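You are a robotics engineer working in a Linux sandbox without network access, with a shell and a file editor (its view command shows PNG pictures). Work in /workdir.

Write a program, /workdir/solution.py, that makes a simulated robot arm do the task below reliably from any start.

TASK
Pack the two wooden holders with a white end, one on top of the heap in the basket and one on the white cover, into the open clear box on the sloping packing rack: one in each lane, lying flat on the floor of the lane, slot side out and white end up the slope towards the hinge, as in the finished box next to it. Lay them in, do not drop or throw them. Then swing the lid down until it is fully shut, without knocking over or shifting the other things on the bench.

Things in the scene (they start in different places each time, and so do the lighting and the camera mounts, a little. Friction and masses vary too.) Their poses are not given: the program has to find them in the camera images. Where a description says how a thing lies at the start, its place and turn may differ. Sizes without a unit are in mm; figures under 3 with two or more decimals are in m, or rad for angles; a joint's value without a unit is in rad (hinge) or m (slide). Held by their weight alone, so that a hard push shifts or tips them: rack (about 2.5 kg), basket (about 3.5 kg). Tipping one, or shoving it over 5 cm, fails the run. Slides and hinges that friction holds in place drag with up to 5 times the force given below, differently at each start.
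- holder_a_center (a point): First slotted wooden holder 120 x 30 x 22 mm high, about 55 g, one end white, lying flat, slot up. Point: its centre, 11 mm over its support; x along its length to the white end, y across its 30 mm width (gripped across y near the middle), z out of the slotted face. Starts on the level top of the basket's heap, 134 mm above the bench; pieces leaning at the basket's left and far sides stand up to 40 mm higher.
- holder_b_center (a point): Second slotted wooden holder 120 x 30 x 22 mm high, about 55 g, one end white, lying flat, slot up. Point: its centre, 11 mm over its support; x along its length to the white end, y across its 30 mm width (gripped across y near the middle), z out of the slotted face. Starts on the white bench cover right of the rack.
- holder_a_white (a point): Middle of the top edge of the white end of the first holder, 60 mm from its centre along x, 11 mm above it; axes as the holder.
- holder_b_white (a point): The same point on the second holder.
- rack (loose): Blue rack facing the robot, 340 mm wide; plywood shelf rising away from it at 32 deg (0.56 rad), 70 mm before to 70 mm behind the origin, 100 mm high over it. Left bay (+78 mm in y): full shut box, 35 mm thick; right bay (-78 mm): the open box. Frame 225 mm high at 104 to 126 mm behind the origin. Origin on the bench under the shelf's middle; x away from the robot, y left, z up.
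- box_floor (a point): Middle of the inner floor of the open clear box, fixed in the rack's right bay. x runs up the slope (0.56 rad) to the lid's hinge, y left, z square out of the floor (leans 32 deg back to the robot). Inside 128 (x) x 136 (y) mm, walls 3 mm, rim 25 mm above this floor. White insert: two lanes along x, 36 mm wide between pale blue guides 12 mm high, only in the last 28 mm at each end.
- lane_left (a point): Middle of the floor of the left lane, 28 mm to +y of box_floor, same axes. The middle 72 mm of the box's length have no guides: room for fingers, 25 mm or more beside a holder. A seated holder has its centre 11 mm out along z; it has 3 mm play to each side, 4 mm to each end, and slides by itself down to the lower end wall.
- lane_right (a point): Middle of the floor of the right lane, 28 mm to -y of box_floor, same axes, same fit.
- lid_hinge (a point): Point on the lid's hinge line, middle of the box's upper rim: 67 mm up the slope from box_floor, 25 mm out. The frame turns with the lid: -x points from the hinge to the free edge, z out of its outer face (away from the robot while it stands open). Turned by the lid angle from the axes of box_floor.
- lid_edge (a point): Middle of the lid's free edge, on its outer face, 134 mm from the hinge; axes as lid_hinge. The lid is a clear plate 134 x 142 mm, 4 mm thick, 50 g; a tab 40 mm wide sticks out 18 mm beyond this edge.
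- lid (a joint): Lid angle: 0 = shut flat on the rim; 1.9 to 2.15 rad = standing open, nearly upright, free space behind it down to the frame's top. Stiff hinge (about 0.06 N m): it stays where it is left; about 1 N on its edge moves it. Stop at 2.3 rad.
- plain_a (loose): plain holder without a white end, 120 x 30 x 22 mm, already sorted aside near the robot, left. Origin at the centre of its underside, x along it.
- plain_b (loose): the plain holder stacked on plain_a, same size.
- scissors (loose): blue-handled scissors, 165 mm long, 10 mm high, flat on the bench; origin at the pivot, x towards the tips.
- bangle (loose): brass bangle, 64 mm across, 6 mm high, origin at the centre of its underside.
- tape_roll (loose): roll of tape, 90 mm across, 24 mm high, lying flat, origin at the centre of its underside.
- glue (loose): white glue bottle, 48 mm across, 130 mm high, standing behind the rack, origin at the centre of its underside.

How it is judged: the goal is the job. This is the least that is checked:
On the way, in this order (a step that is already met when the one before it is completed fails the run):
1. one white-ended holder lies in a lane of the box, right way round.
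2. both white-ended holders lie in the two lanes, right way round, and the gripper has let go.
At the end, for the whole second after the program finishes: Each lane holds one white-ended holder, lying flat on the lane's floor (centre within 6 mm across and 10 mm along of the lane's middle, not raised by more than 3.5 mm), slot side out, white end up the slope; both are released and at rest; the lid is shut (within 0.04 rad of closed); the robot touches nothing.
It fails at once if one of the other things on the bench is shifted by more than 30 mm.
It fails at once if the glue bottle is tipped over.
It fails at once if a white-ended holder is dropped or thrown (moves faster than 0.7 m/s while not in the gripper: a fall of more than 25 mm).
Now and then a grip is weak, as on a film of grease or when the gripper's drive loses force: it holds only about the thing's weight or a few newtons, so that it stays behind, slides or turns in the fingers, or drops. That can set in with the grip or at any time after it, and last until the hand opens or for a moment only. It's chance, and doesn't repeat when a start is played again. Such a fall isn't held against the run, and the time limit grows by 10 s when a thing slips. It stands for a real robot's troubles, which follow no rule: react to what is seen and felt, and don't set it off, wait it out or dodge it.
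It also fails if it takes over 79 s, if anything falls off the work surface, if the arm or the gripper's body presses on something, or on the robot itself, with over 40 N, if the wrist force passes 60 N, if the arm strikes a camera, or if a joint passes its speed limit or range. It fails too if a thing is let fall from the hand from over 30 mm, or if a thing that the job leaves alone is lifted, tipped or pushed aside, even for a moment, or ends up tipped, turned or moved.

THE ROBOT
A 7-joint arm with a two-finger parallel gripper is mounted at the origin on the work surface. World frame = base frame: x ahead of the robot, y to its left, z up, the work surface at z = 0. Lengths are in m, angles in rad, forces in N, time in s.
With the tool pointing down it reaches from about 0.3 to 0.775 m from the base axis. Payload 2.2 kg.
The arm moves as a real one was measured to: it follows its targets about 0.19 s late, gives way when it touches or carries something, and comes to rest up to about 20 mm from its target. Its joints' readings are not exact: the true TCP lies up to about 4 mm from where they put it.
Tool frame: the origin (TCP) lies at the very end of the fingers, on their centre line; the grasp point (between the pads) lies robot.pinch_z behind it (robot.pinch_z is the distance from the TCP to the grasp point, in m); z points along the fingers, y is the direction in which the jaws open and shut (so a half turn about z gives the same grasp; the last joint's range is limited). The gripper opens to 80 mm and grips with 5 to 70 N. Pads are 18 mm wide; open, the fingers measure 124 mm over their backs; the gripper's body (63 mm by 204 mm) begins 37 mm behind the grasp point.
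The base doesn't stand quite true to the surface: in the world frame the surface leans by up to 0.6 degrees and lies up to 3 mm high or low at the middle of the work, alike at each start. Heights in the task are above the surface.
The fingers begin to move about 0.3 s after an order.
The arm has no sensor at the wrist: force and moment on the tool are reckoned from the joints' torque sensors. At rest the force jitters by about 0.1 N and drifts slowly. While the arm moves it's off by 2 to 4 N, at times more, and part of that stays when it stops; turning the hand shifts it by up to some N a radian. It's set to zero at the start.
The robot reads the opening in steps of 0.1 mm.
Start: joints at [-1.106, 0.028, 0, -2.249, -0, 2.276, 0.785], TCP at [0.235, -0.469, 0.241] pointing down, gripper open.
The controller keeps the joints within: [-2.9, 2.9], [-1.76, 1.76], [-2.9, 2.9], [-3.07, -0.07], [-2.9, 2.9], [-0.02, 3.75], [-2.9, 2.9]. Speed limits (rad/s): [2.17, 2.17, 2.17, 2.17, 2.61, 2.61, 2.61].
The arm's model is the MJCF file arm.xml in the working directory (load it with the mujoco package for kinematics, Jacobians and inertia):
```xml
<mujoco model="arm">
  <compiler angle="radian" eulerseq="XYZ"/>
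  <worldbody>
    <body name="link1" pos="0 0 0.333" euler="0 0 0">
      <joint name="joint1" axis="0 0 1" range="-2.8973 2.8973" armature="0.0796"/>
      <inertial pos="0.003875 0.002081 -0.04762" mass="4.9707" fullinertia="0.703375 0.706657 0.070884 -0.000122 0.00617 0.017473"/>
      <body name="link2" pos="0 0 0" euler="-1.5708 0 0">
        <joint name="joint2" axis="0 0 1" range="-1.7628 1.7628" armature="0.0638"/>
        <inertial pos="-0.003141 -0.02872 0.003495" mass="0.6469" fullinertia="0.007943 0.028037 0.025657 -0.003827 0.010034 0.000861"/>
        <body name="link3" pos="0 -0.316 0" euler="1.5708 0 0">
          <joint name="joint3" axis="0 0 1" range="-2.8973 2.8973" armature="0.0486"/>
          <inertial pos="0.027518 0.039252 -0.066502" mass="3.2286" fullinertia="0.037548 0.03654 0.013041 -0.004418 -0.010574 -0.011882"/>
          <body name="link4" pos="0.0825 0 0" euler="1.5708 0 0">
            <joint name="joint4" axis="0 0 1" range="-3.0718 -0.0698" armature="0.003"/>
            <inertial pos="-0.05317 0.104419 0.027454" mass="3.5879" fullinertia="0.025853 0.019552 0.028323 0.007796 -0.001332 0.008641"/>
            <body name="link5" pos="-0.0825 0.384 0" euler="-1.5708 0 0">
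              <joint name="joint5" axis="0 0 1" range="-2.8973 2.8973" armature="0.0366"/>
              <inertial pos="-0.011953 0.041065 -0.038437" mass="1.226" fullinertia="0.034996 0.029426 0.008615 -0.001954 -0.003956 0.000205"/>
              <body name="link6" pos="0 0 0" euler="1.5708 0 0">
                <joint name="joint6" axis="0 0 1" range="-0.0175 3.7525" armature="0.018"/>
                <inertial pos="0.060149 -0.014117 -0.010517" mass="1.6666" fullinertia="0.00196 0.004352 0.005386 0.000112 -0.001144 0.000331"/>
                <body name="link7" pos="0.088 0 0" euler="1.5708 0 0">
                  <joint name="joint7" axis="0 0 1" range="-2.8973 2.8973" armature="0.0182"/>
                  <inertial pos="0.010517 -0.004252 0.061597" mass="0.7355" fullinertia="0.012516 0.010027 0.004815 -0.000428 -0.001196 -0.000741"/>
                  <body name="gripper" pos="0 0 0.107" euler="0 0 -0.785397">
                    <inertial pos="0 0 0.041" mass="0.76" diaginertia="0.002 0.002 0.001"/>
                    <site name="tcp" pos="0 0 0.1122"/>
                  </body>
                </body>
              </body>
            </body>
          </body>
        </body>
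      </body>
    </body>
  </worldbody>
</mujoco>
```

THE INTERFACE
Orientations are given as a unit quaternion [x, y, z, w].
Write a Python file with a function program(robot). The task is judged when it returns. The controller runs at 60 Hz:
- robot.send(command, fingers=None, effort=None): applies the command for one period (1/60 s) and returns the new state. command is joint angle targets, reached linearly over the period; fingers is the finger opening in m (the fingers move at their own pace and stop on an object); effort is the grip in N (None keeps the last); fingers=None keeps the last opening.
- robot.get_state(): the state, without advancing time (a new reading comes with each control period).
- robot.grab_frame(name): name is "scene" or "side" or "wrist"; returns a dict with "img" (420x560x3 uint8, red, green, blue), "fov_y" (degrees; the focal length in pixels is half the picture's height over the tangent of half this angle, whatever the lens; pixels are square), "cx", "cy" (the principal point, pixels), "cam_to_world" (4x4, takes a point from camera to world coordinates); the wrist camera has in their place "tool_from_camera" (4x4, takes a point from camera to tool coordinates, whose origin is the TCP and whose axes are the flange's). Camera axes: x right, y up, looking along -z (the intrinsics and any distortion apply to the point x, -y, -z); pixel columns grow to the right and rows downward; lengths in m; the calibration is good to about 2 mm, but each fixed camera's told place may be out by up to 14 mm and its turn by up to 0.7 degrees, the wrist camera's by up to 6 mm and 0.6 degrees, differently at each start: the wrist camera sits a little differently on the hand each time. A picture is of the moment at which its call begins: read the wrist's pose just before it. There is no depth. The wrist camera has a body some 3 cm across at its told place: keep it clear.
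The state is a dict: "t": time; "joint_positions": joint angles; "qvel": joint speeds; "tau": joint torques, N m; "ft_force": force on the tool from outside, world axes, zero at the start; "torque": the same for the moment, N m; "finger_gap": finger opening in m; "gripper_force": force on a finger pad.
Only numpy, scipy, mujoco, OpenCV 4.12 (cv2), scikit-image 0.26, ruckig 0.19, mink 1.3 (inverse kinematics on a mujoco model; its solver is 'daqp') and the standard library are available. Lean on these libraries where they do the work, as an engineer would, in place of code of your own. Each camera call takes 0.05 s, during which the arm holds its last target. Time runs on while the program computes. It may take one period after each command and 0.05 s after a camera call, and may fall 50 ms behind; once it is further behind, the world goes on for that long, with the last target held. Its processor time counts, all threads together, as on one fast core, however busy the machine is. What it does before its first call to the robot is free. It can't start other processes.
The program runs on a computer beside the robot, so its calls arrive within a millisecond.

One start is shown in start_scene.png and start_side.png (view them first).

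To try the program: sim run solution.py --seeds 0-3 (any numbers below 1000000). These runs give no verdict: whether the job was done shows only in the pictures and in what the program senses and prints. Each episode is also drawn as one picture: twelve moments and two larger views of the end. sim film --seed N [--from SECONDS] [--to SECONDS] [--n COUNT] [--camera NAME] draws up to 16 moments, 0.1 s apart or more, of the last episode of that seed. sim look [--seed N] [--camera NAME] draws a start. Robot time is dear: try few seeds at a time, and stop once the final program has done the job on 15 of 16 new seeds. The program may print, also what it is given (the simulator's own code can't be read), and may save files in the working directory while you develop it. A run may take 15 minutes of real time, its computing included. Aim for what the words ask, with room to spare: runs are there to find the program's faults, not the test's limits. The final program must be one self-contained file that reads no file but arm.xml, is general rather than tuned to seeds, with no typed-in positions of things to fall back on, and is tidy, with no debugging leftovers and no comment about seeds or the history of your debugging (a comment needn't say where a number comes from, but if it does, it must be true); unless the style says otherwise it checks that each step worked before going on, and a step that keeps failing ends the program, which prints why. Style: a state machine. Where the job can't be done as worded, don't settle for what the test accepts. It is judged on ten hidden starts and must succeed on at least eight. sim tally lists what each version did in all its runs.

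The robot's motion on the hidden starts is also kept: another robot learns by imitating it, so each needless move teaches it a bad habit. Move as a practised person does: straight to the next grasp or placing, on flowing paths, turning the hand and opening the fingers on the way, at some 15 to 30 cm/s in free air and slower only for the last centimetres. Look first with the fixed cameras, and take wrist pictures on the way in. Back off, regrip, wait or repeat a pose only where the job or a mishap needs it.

```bash
cd /workdir; ls -la; sim --help; nproc; python -V
```

View /workdir/start_scene.png

View /workdir/start_side.png

```text
total 680
drwxr-xr-x  3 agent agent   4096 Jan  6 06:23 .
drwxr-xr-x 23 root  root    4096 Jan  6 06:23 ..
-rw-r--r--  1 agent agent   2543 Jan  1  1970 arm.xml
drwxr-xr-x  2 agent agent   4096 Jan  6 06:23 pics
-rw-r--r--  1 agent agent 324538 Jan  1  1970 start_scene.png
-rw-r--r--  1 agent agent 349018 Jan  1  1970 start_side.png
usage: sim [-h] {run,look,film,tally} ...

positional arguments:
  {run,look,film,tally}

options:
  -h, --help            show this help message and exit
4
Python 3.13.15
```

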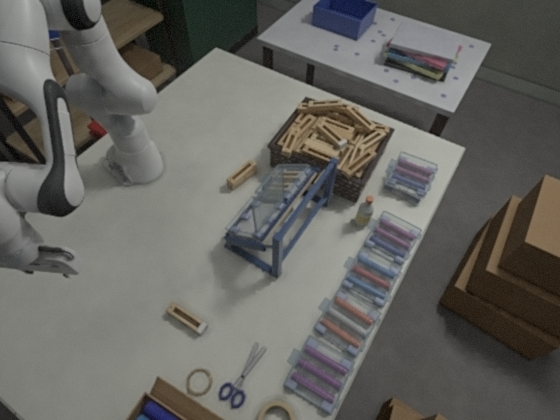

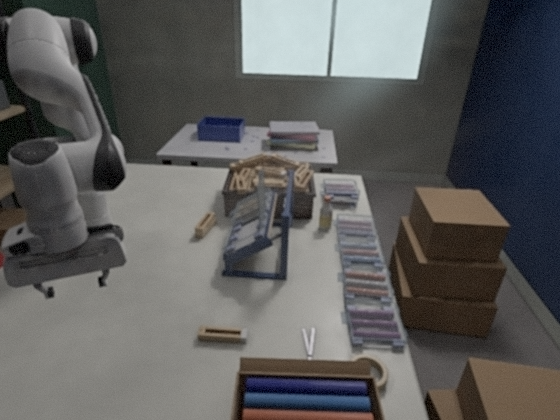

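```bash
cd /workdir; for c in run look film tally; do sim $c --help; done; ls pics; sim tally; cat arm.xml | head -5; python -c "
import cv2
a=cv2.imread('start_scene.png');print(a.shape)
cv2.imwrite('pics/z1.png',cv2.resize(a[80:350,150:420],None,fx=4,fy=4,interpolation=cv2.INTER_CUBIC))
a=cv2.imread('start_side.png')
cv2.imwrite('pics/z2.png',cv2.resize(a[130:360,170:400],None,fx=4.5,fy=4.5,interpolation=cv2.INTER_CUBIC))
"
```

View /workdir/pics/z1.png

View /workdir/pics/z2.png

```text
usage: sim run [-h] [--seeds SEEDS] [--film] program

positional arguments:
  program

options:
  -h, --help     show this help message and exit
  --seeds SEEDS
  --film
usage: sim look [-h] [--seed SEED] [--camera CAMERA]

options:
  -h, --help       show this help message and exit
  --seed SEED
  --camera CAMERA
usage: sim film [-h] [--seed SEED] [--from START] [--to STOP] [--n N]
                [--camera CAMERA]

options:
  -h, --help       show this help message and exit
  --seed SEED
  --from START
  --to STOP
  --n N
  --camera CAMERA
usage: sim tally [-h] [program]

positional arguments:
  program

options:
  -h, --help  show this help message and exit
no runs yet
<mujoco model="arm">
  <compiler angle="radian" eulerseq="XYZ"/>
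  <worldbody>
    <body name="link1" pos="0 0 0.333" euler="0 0 0">
      <joint name="joint1" axis="0 0 1" range="-2.8973 2.8973" armature="0.0796"/>
(420, 560, 3)
```

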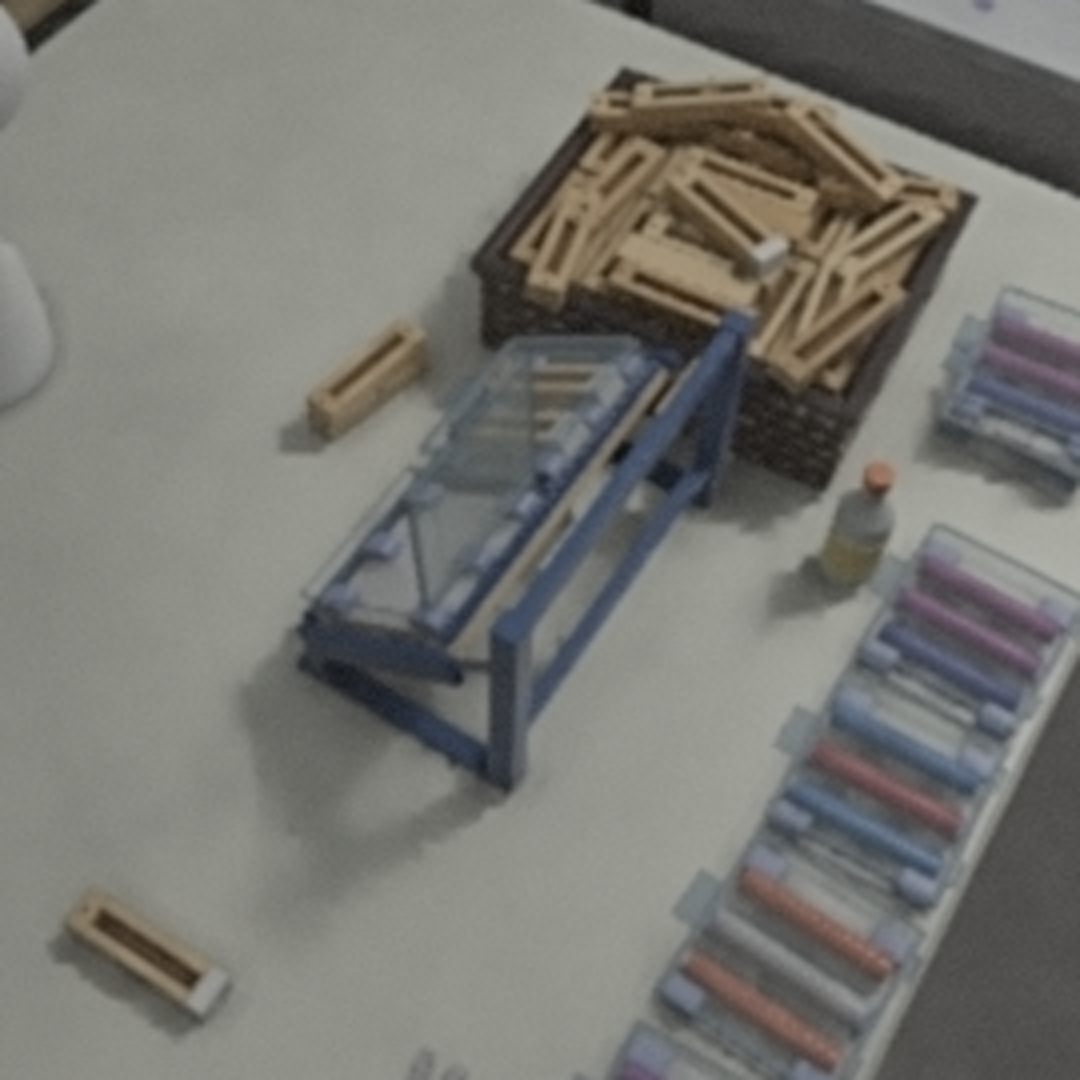

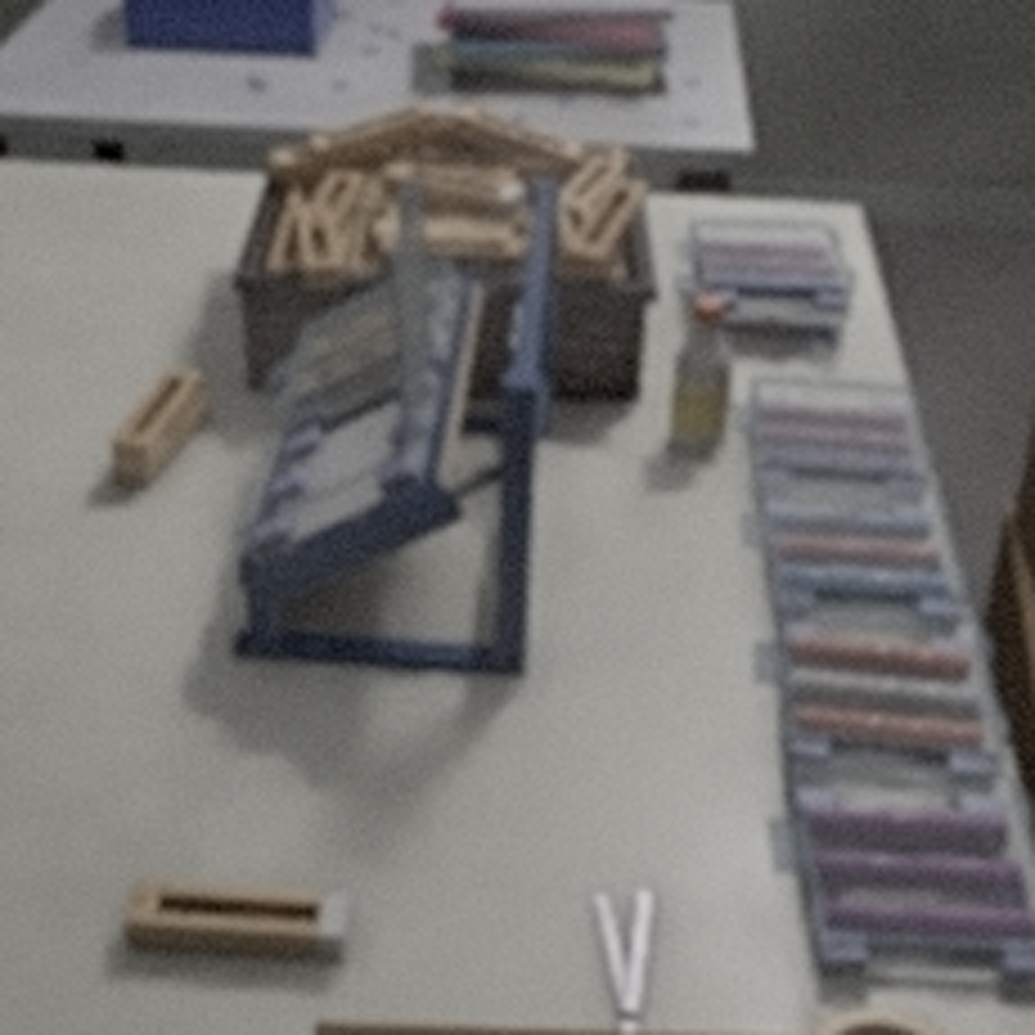

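```bash
cd /workdir; mkdir -p data; cat > probe0.py <<'E'
import pickle,glob,time,numpy as np
def program(robot):
    print([a for a in dir(robot) if not a.startswith('_')], robot.pinch_z)
    s=robot.get_state(); print(s)
    d={n:robot.grab_frame(n) for n in('scene','side','wrist')}
    for n in d: print(n,{k:(np.round(v,4).tolist() if k!='img' else 0) for k,v in d[n].items()})
    d['s']=s
    pickle.dump(d,open('data/start_%d.pkl'%len(glob.glob('data/start_*.pkl')),'wb'))
E
time sim run probe0.py --seeds 0; time sim look --seed 1; sim look --seed 1 --camera wrist; ls pics data
```

```text
seed 0: ran (1.45 s)
  peaks (forces smoothed over 0.04 s; joint_speed as a share of its limit): {'wrist_N': 0.1, 'joint_speed': 0.0}
  printed:
    ['PlanningError', 'get_state', 'grab_frame', 'pinch_z', 'send'] 0.0088
    {'t': 0.0, 'joint_positions': array([-1.10610822e+00,  3.44782968e-02,  1.16159106e-04, -2.24834400e+00,
           -8.28481015e-08,  2.27629261e+00,  7.85416037e-01]), 'qvel': array([-1.26397234e-03, -5.69168238e-05, -1.31892939e-03,  4.95948105e-05,
            7.66048533e-05,  9.99854896e-04,  1.65633659e-04]), 'tau': array([ 7.11721659e-02, -3.00315733e+01,  1.17868263e-01,  2.15949320e+01,
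            4.78935541e-01,  2.49471593e+00, -6.28061537e-03]), 'ft_force': array([0., 0., 0.]), 'torque': array([-0.00323093, -0.00208989, -0.00485984]), 'gripper_force': 0.0, 'finger_gap': 0.080481}
    scene {'img': 0, 'fov_y': 57.8339, 'cx': 274.4496, 'cy': 211.527, 'cam_to_world': [[0.8643, -0.4178, 0.28, 0.8861], [0.503, 0.7216, -0.4758, -0.5285], [-0.0032, 0.5521, 0.8338, 1.0836], [0.0, 0.0, 0.0, 1.0]]}
    side {'img': 0, 'fov_y': 57.0664, 'cx': 275.1936, 'cy': 211.1506, 'cam_to_world': [[0.9985, -0.0242, 0.0492, 0.6565], [0.0548, 0.4818, -0.8746, -1.0264], [-0.0026, 0.8759, 0.4824, 0.7354], [0.0, 0.0, 0.0, 1.0]]}
    wrist {'img': 0, 'fov_y': 71.6831, 'cx': 277.9266, 'cy': 210.9781, 'tool_from_camera': [[0.0004, 0.9521, 0.3059, 0.0643], [1.0, -0.0006, 0.0007, 0.0148], [0.0008, 0.3059, -0.9521, -0.0931], [0.0, 0.0, 0.0, 1.0]]}
1 run
picture: /workdir/pics/look_1.png
picture: /workdir/pics/look_2.png
data:
start_0.pkl

pics:
look_1.png
look_2.png
z1.png
z2.png

real	0m4.796s
user	0m0.030s
sys	0m0.000s

real	0m3.542s
user	0m0.018s
sys	0m0.011s
```

View /workdir/pics/look_1.png

View /workdir/pics/look_2.png

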